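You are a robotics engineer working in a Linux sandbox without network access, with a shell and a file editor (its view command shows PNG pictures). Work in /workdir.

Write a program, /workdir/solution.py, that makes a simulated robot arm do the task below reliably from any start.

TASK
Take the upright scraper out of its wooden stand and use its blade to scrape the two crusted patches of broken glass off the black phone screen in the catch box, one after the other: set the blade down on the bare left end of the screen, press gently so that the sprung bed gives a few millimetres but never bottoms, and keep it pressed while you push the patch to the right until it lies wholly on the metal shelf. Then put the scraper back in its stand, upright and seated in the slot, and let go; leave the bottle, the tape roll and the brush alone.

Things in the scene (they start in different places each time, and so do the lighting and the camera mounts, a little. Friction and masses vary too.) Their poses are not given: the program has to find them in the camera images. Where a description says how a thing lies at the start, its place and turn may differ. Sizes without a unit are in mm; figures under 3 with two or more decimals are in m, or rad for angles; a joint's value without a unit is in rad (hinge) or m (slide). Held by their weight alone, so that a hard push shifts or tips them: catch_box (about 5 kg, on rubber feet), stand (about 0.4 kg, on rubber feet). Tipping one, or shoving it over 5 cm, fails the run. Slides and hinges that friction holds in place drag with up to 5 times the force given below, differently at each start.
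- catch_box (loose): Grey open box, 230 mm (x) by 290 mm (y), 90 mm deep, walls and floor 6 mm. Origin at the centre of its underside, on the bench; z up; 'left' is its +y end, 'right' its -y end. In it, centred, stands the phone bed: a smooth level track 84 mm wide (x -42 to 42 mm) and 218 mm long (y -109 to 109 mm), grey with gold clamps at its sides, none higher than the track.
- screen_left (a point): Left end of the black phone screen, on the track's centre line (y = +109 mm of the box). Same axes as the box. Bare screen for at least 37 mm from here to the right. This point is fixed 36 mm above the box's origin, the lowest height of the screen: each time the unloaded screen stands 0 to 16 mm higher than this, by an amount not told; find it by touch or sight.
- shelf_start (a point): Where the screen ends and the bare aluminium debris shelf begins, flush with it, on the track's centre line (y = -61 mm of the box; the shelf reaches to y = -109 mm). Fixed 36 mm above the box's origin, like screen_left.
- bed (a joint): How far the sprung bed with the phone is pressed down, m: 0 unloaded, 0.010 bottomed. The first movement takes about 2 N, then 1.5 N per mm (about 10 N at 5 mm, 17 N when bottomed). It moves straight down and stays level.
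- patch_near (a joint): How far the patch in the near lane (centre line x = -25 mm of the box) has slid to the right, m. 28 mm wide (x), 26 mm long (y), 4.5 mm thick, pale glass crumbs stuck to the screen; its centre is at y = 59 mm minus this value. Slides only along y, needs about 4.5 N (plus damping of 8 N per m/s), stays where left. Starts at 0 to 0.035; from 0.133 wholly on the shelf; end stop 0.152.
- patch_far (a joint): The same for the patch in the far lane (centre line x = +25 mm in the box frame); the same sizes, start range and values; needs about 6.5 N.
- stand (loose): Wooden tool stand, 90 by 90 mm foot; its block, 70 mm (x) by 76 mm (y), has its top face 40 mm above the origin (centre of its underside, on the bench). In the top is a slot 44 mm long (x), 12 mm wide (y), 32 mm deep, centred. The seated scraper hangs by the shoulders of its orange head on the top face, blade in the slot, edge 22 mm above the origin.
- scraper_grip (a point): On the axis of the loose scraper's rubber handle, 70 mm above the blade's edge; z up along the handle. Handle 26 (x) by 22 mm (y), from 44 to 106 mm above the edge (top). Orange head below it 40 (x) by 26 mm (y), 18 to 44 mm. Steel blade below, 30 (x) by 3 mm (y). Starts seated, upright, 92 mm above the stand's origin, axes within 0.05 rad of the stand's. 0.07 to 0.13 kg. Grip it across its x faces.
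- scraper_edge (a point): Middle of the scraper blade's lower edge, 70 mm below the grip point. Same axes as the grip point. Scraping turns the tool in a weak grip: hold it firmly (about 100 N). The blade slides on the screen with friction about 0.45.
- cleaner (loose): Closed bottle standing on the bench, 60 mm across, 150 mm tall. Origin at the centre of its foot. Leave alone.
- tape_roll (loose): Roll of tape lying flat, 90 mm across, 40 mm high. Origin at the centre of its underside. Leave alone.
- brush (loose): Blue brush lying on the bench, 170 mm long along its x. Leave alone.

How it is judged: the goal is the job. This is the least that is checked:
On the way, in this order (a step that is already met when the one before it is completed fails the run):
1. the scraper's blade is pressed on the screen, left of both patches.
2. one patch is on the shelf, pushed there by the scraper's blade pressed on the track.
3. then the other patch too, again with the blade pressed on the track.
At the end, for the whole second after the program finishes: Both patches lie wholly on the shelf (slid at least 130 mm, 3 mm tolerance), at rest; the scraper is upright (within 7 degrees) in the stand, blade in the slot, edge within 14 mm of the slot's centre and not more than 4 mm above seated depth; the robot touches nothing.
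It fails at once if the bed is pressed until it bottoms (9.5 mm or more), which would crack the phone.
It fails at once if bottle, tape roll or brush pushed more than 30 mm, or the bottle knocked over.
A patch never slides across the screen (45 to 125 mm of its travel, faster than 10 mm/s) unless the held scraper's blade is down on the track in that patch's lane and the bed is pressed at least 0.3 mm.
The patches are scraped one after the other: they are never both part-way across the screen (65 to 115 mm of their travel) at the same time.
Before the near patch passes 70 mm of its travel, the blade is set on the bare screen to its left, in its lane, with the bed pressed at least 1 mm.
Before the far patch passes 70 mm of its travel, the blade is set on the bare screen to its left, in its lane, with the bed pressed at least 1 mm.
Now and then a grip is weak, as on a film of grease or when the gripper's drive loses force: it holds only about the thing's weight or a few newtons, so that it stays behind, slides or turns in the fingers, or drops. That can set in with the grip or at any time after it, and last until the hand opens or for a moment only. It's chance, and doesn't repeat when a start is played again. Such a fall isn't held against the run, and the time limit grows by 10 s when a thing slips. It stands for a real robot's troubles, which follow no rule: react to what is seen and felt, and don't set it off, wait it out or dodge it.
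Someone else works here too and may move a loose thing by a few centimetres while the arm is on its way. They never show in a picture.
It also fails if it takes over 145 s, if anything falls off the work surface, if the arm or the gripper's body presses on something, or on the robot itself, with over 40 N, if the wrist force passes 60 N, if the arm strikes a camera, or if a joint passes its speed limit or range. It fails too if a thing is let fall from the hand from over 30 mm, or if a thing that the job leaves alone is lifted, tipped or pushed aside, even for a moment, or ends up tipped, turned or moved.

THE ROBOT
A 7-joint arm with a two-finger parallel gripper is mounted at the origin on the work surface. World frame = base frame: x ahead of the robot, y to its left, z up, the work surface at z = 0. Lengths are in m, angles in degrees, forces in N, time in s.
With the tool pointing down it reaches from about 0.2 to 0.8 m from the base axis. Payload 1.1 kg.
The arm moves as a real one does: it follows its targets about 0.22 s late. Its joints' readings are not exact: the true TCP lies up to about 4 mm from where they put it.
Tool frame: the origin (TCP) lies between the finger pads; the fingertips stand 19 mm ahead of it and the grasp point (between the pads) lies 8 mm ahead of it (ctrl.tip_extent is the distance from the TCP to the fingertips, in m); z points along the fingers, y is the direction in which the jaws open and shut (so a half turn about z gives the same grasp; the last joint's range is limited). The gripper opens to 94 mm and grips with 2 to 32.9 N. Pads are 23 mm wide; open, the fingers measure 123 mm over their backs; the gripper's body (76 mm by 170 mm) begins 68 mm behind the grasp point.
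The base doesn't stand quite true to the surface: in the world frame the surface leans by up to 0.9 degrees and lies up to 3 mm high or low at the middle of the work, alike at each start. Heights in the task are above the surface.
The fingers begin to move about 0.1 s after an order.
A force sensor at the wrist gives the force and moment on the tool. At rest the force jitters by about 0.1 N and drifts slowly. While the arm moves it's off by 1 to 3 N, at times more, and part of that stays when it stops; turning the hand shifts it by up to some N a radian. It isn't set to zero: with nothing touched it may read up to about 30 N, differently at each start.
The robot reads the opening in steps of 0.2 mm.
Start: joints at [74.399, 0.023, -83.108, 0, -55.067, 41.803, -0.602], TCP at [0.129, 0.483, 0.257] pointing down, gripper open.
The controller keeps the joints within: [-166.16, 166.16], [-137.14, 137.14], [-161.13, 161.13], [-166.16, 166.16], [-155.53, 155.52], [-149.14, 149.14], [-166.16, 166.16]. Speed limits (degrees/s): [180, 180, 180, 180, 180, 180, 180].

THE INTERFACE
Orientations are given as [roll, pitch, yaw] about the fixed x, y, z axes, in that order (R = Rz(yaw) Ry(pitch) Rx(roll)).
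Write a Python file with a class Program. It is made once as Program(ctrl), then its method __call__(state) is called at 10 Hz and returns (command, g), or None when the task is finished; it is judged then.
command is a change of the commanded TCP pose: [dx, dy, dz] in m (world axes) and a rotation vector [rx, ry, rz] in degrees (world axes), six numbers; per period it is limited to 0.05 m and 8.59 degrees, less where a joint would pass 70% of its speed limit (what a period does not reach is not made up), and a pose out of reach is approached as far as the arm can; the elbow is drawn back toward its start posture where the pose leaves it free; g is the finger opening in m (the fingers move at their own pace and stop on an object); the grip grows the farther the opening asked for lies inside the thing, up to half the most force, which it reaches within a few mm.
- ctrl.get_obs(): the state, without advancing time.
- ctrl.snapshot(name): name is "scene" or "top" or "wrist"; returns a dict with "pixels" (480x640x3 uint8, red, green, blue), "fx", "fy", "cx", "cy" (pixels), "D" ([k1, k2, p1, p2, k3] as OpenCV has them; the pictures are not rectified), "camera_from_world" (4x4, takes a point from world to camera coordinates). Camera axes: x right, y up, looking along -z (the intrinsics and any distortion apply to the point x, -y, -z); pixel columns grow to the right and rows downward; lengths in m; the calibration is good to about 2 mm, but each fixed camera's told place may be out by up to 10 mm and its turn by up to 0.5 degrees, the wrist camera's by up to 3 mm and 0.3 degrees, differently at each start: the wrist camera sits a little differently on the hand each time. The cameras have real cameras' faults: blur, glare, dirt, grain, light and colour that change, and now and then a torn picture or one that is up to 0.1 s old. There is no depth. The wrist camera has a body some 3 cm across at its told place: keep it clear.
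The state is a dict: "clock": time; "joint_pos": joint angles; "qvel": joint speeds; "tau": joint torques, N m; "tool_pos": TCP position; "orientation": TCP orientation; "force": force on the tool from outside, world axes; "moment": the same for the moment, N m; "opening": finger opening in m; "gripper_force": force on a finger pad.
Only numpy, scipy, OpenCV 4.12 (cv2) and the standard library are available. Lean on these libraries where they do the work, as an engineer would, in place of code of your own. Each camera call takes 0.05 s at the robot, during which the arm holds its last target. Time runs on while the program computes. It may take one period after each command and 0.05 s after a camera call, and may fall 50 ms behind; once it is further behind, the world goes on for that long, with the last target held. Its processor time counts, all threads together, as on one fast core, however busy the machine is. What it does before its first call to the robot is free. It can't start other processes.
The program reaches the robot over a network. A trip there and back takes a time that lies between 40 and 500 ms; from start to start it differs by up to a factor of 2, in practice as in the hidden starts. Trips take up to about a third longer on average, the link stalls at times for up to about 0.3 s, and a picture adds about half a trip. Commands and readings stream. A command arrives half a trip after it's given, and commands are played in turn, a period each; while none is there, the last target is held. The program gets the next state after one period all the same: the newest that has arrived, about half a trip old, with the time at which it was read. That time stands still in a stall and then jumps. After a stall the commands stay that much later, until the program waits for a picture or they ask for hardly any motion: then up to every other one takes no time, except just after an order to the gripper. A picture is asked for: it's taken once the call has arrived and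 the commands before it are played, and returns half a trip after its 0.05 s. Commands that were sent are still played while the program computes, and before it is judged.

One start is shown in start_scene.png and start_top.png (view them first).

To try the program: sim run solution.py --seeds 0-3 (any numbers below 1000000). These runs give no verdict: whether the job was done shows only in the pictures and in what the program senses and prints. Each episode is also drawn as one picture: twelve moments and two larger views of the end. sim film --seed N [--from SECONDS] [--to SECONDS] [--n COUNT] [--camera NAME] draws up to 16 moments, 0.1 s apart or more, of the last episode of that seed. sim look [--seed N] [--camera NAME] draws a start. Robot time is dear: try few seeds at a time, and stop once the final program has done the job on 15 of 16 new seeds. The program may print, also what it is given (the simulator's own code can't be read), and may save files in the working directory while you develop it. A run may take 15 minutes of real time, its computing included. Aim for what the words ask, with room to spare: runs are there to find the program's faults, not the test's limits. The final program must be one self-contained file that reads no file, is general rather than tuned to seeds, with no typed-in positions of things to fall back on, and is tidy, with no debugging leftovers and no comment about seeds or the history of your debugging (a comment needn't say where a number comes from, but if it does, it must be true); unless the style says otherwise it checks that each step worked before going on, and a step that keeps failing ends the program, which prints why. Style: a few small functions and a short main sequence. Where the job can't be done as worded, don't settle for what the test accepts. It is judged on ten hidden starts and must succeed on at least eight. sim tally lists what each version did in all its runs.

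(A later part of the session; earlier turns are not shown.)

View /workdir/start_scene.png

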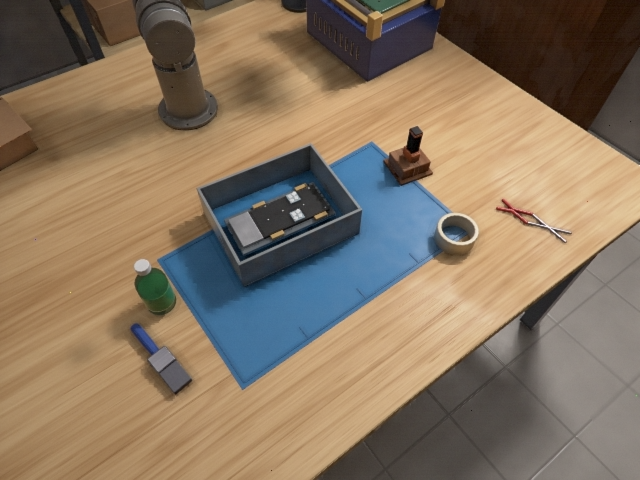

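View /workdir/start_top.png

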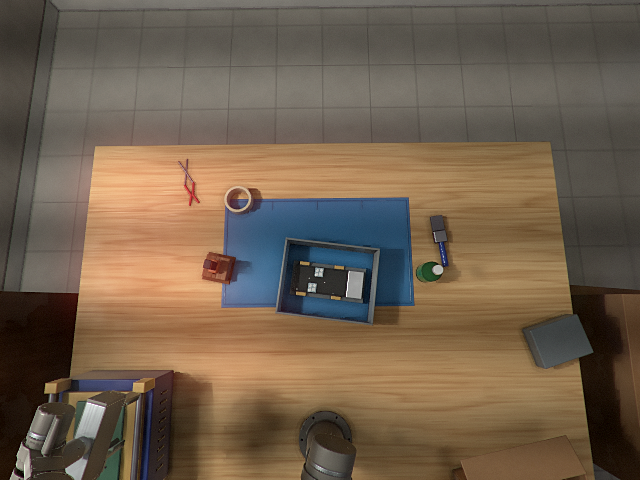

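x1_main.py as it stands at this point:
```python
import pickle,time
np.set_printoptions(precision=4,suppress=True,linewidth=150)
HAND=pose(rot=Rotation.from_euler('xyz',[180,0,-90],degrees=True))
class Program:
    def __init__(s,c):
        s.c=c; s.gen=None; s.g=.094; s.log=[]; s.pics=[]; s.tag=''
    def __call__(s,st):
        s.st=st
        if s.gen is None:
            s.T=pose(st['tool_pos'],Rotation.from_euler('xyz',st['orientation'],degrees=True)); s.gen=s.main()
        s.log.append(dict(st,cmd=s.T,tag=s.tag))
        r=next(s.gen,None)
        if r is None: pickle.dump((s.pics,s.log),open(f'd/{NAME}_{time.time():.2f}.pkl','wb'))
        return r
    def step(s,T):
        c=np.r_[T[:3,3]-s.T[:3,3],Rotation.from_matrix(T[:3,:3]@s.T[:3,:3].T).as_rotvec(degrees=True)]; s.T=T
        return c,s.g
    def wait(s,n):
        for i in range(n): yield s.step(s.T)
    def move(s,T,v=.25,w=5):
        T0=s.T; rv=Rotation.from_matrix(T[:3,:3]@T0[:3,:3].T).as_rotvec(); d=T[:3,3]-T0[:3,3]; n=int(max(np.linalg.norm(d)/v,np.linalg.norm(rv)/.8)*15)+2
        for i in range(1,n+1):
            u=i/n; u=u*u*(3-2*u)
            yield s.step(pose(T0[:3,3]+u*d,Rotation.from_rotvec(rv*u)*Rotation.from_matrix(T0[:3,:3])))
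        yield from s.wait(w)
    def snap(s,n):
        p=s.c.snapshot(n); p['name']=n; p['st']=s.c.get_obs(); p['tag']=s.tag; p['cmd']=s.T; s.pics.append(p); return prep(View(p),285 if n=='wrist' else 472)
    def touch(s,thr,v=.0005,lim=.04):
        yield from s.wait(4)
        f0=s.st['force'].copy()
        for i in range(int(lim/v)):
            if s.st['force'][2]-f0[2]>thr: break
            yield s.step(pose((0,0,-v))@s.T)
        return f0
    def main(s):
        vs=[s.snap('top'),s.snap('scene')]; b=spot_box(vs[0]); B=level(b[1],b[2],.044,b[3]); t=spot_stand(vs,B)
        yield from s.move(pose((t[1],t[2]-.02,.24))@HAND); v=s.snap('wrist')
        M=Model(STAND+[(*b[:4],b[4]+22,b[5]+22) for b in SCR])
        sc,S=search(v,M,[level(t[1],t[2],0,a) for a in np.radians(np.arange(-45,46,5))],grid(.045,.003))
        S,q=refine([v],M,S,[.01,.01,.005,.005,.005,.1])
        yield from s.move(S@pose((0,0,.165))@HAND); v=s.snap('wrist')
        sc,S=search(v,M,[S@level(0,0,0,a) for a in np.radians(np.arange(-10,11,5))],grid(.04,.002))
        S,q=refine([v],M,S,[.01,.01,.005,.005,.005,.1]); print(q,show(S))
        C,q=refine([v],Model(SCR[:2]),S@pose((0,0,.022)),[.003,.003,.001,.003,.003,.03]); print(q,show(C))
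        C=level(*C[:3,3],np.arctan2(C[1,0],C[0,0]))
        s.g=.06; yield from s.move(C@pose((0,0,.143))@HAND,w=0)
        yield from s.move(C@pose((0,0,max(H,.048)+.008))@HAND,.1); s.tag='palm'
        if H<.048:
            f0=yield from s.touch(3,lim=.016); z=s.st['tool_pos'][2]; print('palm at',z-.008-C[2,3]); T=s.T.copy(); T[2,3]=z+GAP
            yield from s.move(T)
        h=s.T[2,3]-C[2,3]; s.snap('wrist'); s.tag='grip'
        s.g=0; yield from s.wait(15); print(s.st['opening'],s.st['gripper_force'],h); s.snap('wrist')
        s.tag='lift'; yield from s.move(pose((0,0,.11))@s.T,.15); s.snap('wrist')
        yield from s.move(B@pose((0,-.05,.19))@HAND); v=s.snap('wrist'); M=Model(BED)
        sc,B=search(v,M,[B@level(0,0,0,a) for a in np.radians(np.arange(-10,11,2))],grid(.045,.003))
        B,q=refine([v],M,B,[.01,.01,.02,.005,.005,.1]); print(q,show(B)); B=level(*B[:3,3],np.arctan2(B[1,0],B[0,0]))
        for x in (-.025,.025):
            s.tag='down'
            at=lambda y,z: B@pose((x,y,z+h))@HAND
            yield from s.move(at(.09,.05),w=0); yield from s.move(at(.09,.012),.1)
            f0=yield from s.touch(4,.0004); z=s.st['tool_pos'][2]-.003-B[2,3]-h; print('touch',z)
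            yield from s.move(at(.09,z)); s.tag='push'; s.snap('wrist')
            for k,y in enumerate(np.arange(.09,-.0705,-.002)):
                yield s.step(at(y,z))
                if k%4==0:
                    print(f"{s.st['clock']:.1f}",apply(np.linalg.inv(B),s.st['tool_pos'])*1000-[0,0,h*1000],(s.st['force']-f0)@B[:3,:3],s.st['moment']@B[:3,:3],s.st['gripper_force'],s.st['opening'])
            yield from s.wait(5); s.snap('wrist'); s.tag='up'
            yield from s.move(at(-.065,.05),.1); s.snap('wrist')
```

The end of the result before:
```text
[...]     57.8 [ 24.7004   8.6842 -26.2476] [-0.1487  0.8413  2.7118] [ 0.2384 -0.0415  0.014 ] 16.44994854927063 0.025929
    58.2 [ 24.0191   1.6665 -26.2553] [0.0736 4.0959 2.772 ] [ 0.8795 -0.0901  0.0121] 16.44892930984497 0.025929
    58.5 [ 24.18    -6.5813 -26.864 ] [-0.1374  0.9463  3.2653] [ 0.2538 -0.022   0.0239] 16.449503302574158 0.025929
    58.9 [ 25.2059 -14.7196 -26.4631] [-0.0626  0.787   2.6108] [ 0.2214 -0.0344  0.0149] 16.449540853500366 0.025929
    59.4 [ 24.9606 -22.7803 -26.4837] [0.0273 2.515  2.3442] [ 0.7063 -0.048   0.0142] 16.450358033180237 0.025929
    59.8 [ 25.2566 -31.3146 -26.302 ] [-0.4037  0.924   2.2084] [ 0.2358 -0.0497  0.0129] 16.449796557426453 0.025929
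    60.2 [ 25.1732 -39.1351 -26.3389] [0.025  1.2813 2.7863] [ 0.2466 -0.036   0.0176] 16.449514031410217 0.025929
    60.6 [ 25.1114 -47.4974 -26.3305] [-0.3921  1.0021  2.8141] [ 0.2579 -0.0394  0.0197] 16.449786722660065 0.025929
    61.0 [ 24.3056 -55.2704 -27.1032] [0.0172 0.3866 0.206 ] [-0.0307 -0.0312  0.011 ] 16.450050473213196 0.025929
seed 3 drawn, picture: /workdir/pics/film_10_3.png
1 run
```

```bash
cd /workdir; cat > sheet.py <<'E'
import cv2,numpy as np,pickle,glob,sys
f=sorted(glob.glob(f'd/{sys.argv[1]}_*'))[int(sys.argv[2]) if len(sys.argv)>2 else -1]
p,l=pickle.load(open(f,'rb'))[:2]; r=[]
for i,q in enumerate(p):
    if q['name']!='wrist': continue
    im=q['pixels'][40:440,120:520,::-1].copy(); cv2.putText(im,f"{i} {q['tag']} {q['st']['clock']:.1f}",(5,20),0,.6,(0,255,255),2); r.append(im)
while len(r)%5: r.append(r[0]*0)
cv2.imwrite('d/m.png',np.vstack([np.hstack(r[i:i+5]) for i in range(0,len(r),5)]))
E
python3 sheet.py x1
```

View /workdir/d/m.png

View /workdir/pics/film_10_3.png

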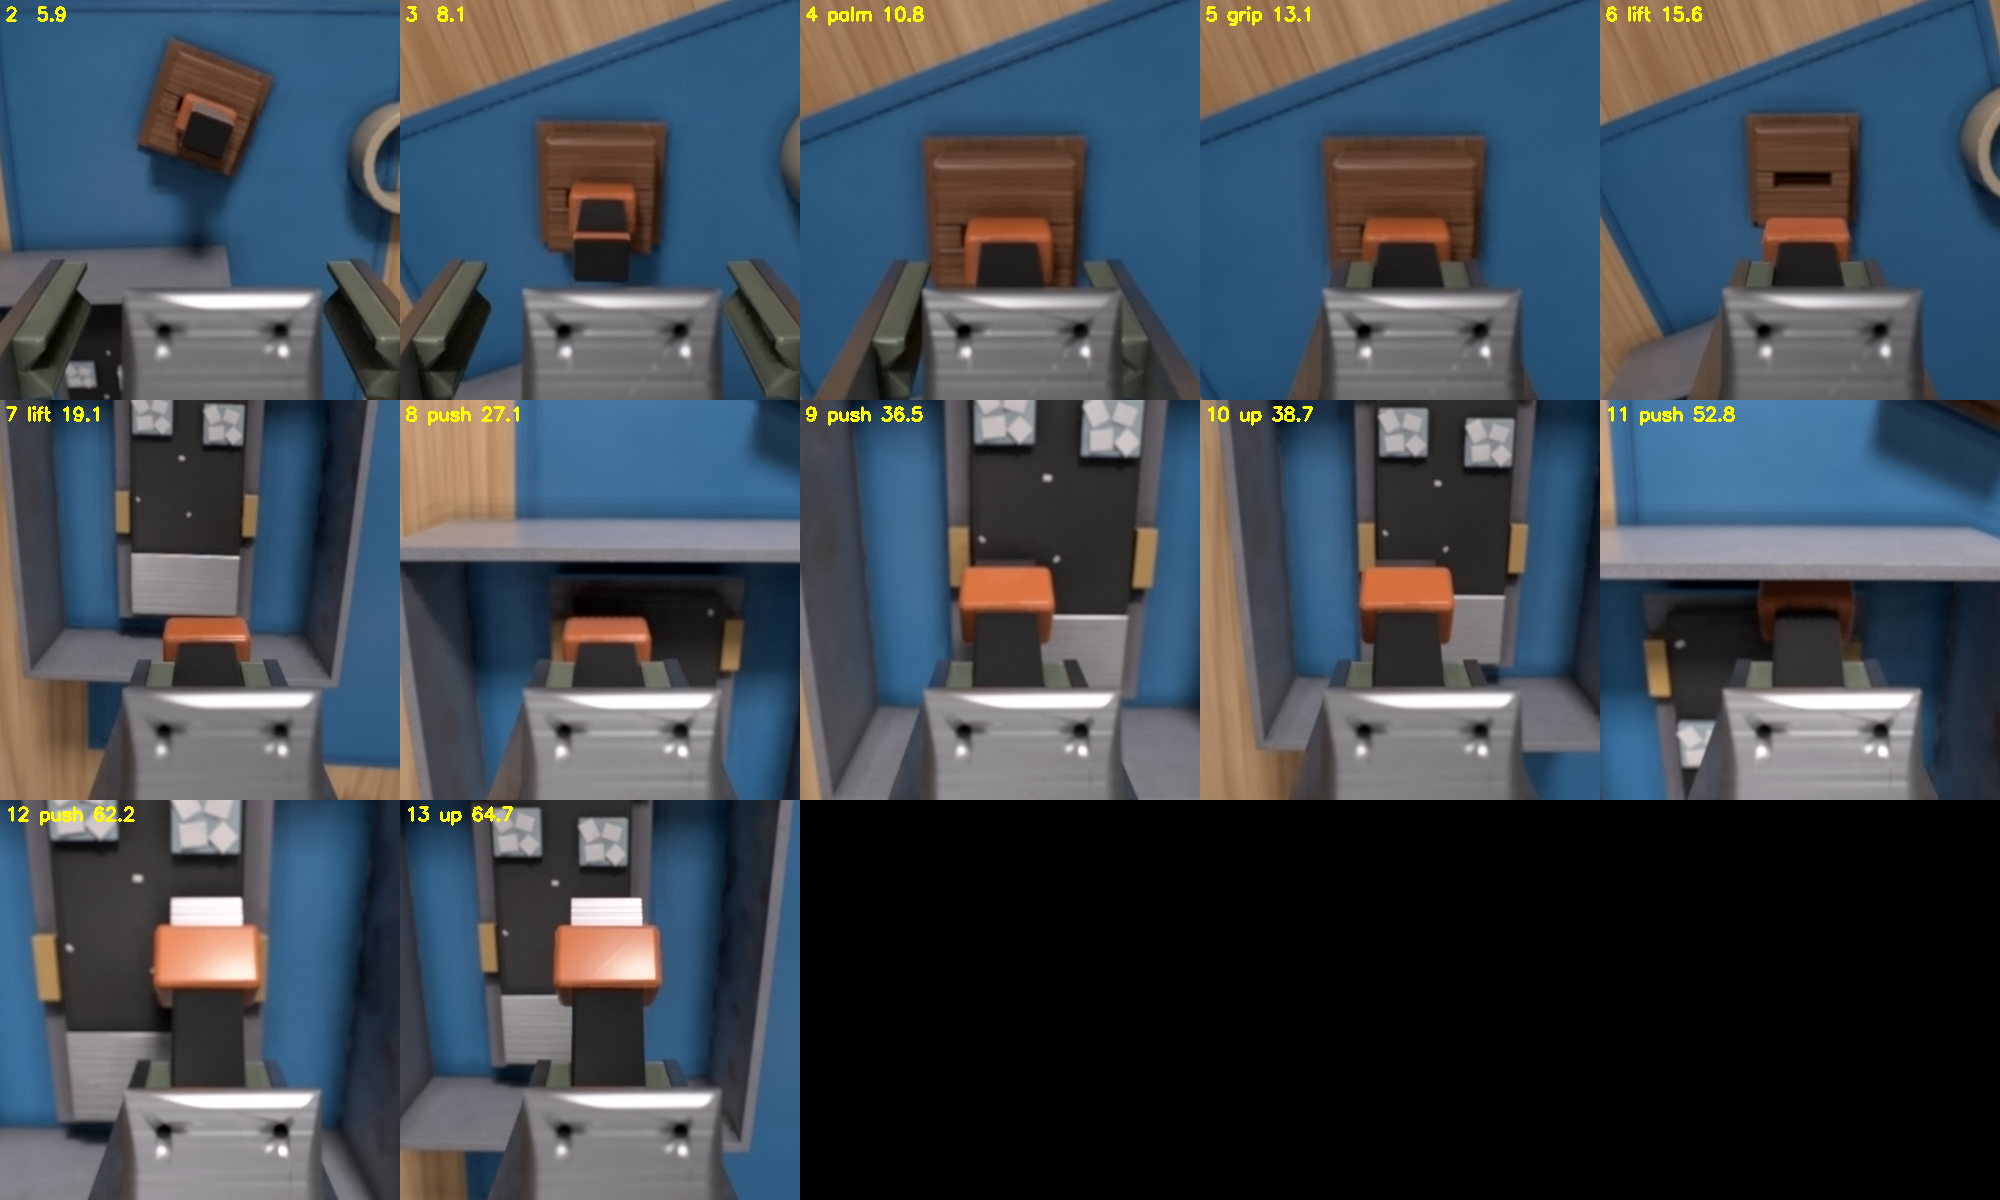

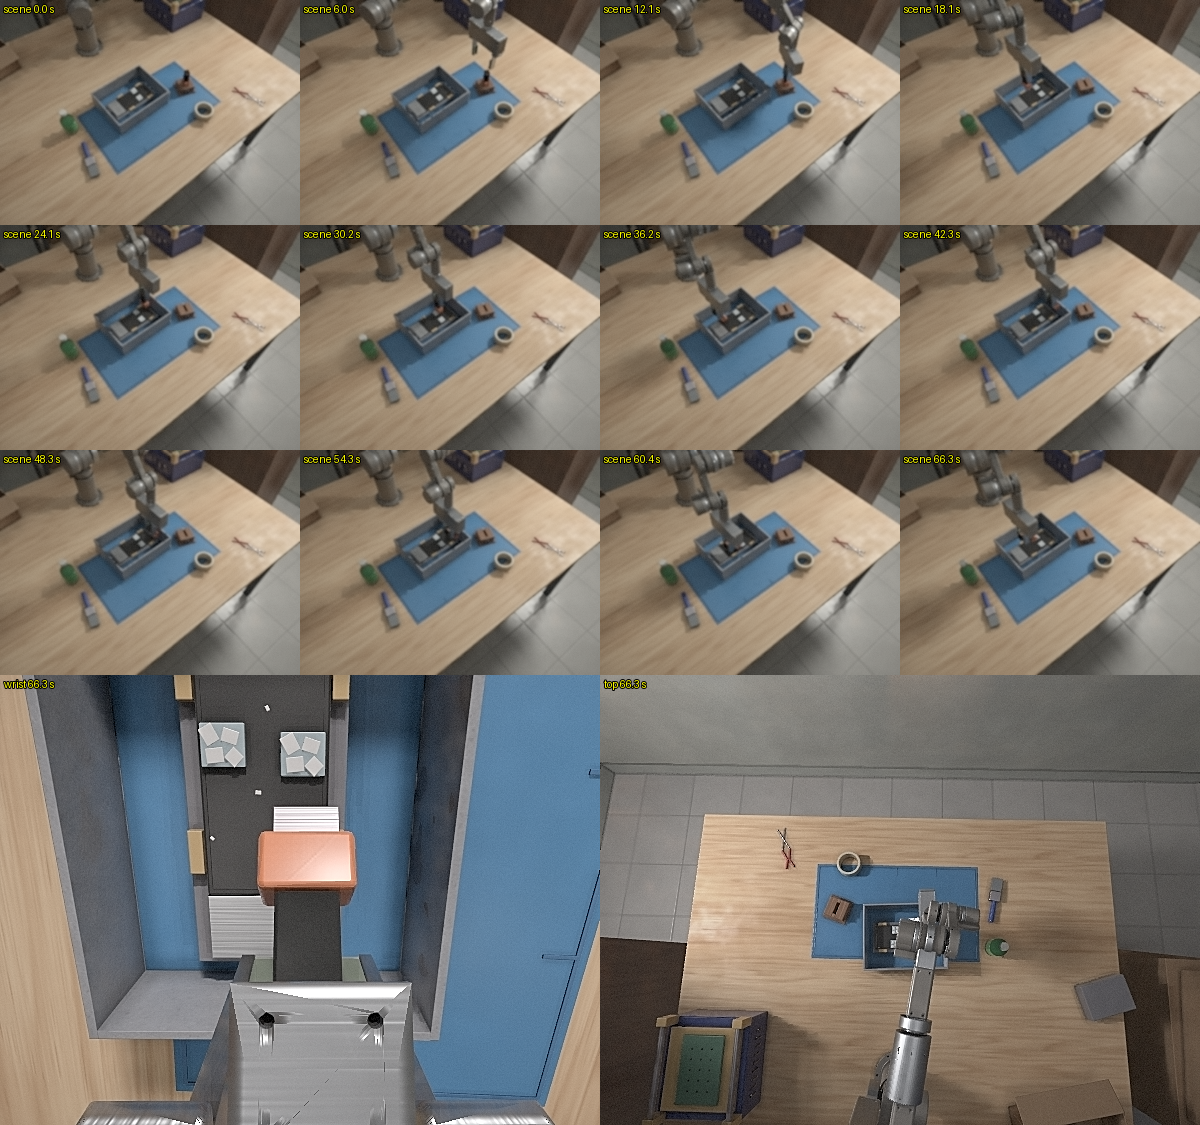

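```bash
cd /workdir; python3 - <<'E'
s=open('x1_main.py').read()
s=s[:s.index("        for x in (-.025,.025):")]+'''        for x,tilt in ((-.025,TILT[0]),(.025,TILT[1])):
            s.tag='down'
            at=lambda y,z: B@pose((x,y,z),Rotation.from_euler('x',-tilt,degrees=True))@pose((0,0,h))@HAND
            edge=lambda: apply(np.linalg.inv(B)@pose(s.st['tool_pos'],Rotation.from_euler('xyz',s.st['orientation'],degrees=True)),(0,0,h))
            yield from s.move(at(.083,.05),w=0); yield from s.move(at(.083,.012),.1)
            f0=yield from s.touch(4,.0005,.025); z=edge()[2]-.002; print('touch',z)
            yield from s.move(at(.083,z)); s.tag='push'; s.snap('wrist')
            for k,y in enumerate(np.arange(.083,-.09,-.002)):
                f=(s.st['force']-f0)@B[:3,:3]; z+=np.clip(f[2]-8,-4,8)*.00005
                if f[1]>38: break
                yield s.step(at(y,z))
                if k%3==0:
                    print(f"{s.st['clock']:.1f} {y*1000:.0f} {z*1000:.1f}",(edge()*1000).round(1),f.round(1),s.st['gripper_force'],s.st['opening'])
            yield from s.wait(5); s.snap('wrist'); s.tag='up'
            yield from s.move(at(y+.01,.05),.1); s.snap('wrist')
'''
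open('x2_main.py','w').write(s)
E
(cat vis0.py; tail -n +2 vis1.py; echo "NAME='x2'; H=.04; GAP=0; TILT=(25,0)"; cat x2_main.py) > x2.py; sim run x2.py --seeds 3; python3 sheet.py x2
```

View /workdir/d/m.png

```text
seed 3: ran (67.68 s, 0.43 s of it while the program computed)
  peaks (forces smoothed over 0.04 s; joint_speed as a share of its limit): {'wrist_N': 14.15, 'joint_speed': 0.26}; upsets: ['catch_box was moved 25 mm at 9.8 s']
  printed:
    0.633526303408657 [574.3 239.5   7.5   0.2   1.7 -20.6]
    0.6580055803174588 [573.4 236.3  26.7  -1.3   1.7 -21.4]
    palm at 0.036594777864154174
    0.039999 16.40774041414261 0.04459477786415418
    0.8009676953398709 [474.  -12.5  48.3  -1.1  -0.    2.3]
    touch -0.004175031782626617
    32.2 83 -4.2 [-24.6  83.9  -5. ] [-0.4  0.2  8. ] 16.413874626159668 0.039999
    32.5 77 -4.2 [-24.6  83.9  -5. ] [-0.3  0.1  7.8] 16.413872838020325 0.039999
    32.7 71 -4.2 [-24.6  83.9  -5. ] [-0.2  0.1  7.9] 16.41402393579483 0.039999
    33.0 65 -4.2 [-24.7  83.4  -5.6] [-0.2  0.8  8.3] 16.418742835521698 0.039999
    33.4 59 -4.0 [-24.7  77.8  -6.4] [-0.3  2.   9.9] 16.41980767250061 0.039999
    33.6 53 -3.6 [-24.4  72.2  -6.4] [-0.1  1.8 10.4] 16.419688761234283 0.039999
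    33.9 47 -3.4 [-24.2  66.9  -6.3] [-0.5  2.5  9.8] 16.41956001520157 0.039999
    34.2 41 -3.1 [-24.   60.5  -6.1] [0.1 1.9 9.8] 16.419290900230408 0.039999
    34.6 35 -2.9 [-23.8  54.1  -5.8] [-0.4  2.1  9.5] 16.419162154197693 0.039999
    34.8 29 -2.7 [-23.5  50.3  -5.7] [-2.4  8.7  9.5] 16.457318365573883 0.039798
    35.1 23 -2.4 [-23.2  45.5  -5.4] [-1.8  8.8 10.4] 16.454808712005615 0.039999
    35.4 17 -1.9 [-23.1  39.5  -5.1] [-0.3  7.4 11.3] 16.449736654758453 0.039999
    35.7 11 -1.5 [-23.1  33.8  -4.9] [-0.4  5.5 10.6] 16.452227532863617 0.039999
    36.0 5 -1.2 [-23.1  27.2  -4.8] [-0.1  5.3  9.6] 16.452807784080505 0.039999
    36.4 -1 -1.3 [-23.3  20.   -4.8] [0.8 4.4 6.9] 16.45180195569992 0.039999
    36.6 -7 -1.8 [-24.5  12.2  -3.8] [-0.1  5.8  1.5] 16.448564529418945 0.039798
    37.0 -13 -2.4 [-25.6   2.4  -2.3] [-0.7  5.1  1.9] 16.44982248544693 0.039798
    37.3 -19 -3.0 [-25.6  -4.6  -1.2] [ 0.   0.1 -0.2] 16.449759006500244 0.039798
    37.6 -25 -3.6 [-25.9 -10.9  -1.3] [ 0.  -0.2  0.2] 16.44980549812317 0.039798
    37.9 -31 -4.2 [-25.2 -16.5  -1.9] [-0.1  0.1  0. ] 16.449929773807526 0.039798
    38.2 -37 -4.8 [-24.9 -22.3  -2.5] [0.3 0.  0.1] 16.450037956237793 0.039798
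    38.5 -43 -5.4 [-24.9 -27.8  -3.1] [-0.4  0.2 -0.1] 16.449780464172363 0.039798
    38.7 -49 -6.0 [-24.8 -33.3  -3.6] [-0.2 -0.2  0.2] 16.450187265872955 0.039798
    39.0 -55 -6.6 [-24.8 -39.8  -4.3] [-0.7  0.   0.1] 16.449733078479767 0.039798
    39.4 -61 -7.2 [-24.8 -46.3  -4.9] [0.3 0.2 0.2] 16.449858248233795 0.039798
    39.6 -67 -7.8 [-24.8 -51.3  -5.4] [0.  0.1 0.1] 16.45007997751236 0.039798
    39.9 -73 -8.4 [-24.8 -57.5  -6.1] [-0.5 -0.1 -0.5] 16.449836790561676 0.039798
    40.3 -79 -9.0 [-24.8 -64.3  -6.7] [-0.4 -0.1 -0.1] 16.44994765520096 0.039798
    40.6 -85 -9.6 [-24.5 -70.3  -7. ] [-0.1  0.3  0.8] 16.450172066688538 0.039798
    touch -0.01053280165147479
    53.7 83 -10.7 [ 24.4  83.4 -11.7] [-0.  0.  0.] 16.450100541114807 0.039798
    54.0 77 -11.3 [ 23.8  83.3 -11.6] [-0.   0.1 -0. ] 16.44995391368866 0.039798
    54.3 71 -11.9 [25.  83.4 -9.9] [-0.1  0.2  0.1] 16.4498832821846 0.039798
    54.6 65 -12.5 [25.5 79.  -9.6] [-0.2 -0.1  0. ] 16.44997090101242 0.039798
    54.9 59 -13.1 [26.6 73.5 -9.3] [0.1 0.6 0.1] 16.44980639219284 0.039798
    55.2 53 -13.7 [ 26.2  67.5 -10.4] [ 0.1  0.5 -0.2] 16.449886858463287 0.039798
    55.5 47 -14.3 [ 25.1  61.4 -12. ] [0.1 0.3 0.3] 16.449966430664062 0.039798
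    55.8 41 -14.9 [ 24.8  55.4 -12.7] [0.  0.1 0.1] 16.449845731258392 0.039798
    56.1 35 -15.5 [ 24.7  49.3 -13.4] [ 0.1 -0.   0.5] 16.45017385482788 0.039798
    56.4 29 -16.1 [ 24.5  43.4 -13.9] [-0.2  0.1  0.1] 16.45011305809021 0.039798
    56.7 23 -16.7 [ 25.   38.8 -14.1] [-0.1  0.6  0. ] 16.45013451576233 0.039798
    57.0 17 -17.3 [ 25.4  32.  -14.5] [-0.2 -0.   0.1] 16.449884176254272 0.039798
    57.3 11 -17.9 [ 25.6  26.7 -14.7] [-0.3  0.2  0.1] 16.449930667877197 0.039798
    57.6 5 -18.5 [ 25.8  20.  -14.8] [ 0.   0.2 -0.1] 16.449961066246033 0.039798
    57.9 -1 -19.1 [ 25.5  14.7 -16.1] [0.  0.  0.1] 16.449995934963226 0.039798
    58.2 -7 -19.7 [ 25.2   8.3 -17.5] [-0.2  0.2  0. ] 16.45019620656967 0.039798
    58.5 -13 -20.3 [ 25.    2.5 -18.2] [-0.2  0.3 -0.2] 16.450016498565674 0.039798
    58.8 -19 -20.9 [ 24.7  -3.5 -19.1] [-0.3  0.1  0. ] 16.449807286262512 0.039798
    59.1 -25 -21.5 [ 24.4  -9.8 -20. ] [ 0.1  0.2 -0. ] 16.44991636276245 0.039798
    59.4 -31 -22.1 [ 24.1 -15.5 -20.8] [0.1 0.6 2.9] 16.44982874393463 0.039798
    59.7 -37 -22.7 [ 23.6 -21.9 -21.8] [-0.3  0.9  4.1] 16.44985556602478 0.039798
    60.0 -43 -23.3 [ 24.8 -27.6 -21.5] [-0.1  0.8  0.2] 16.449710726737976 0.039798
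    60.3 -49 -23.9 [ 25.1 -33.6 -21.7] [-0.1  0.3  0.2] 16.450033485889435 0.039798
    60.6 -55 -24.5 [ 25.1 -40.  -22.2] [-0.3  0.3  0. ] 16.44999325275421 0.039798
    60.9 -61 -25.1 [ 25.2 -46.2 -22.8] [ 0.   0.3 -0.2] 16.450187265872955 0.039798
    61.1 -67 -25.7 [ 25.3 -51.  -23.3] [0.2 0.5 0.3] 16.44989401102066 0.039798
    61.5 -73 -26.3 [ 25.8 -57.2 -23.5] [-0.2  0.7  2.1] 16.449687480926514 0.039798
    61.8 -79 -26.9 [ 25.8 -64.5 -24.4] [-0.3  1.   3.3] 16.45024001598358 0.039798
    62.1 -85 -27.5 [ 25.8 -70.4 -25. ] [0.1 1.3 4.3] 16.45011305809021 0.039798
seed 3 drawn, picture: /workdir/pics/film_11_3.png
1 run
```

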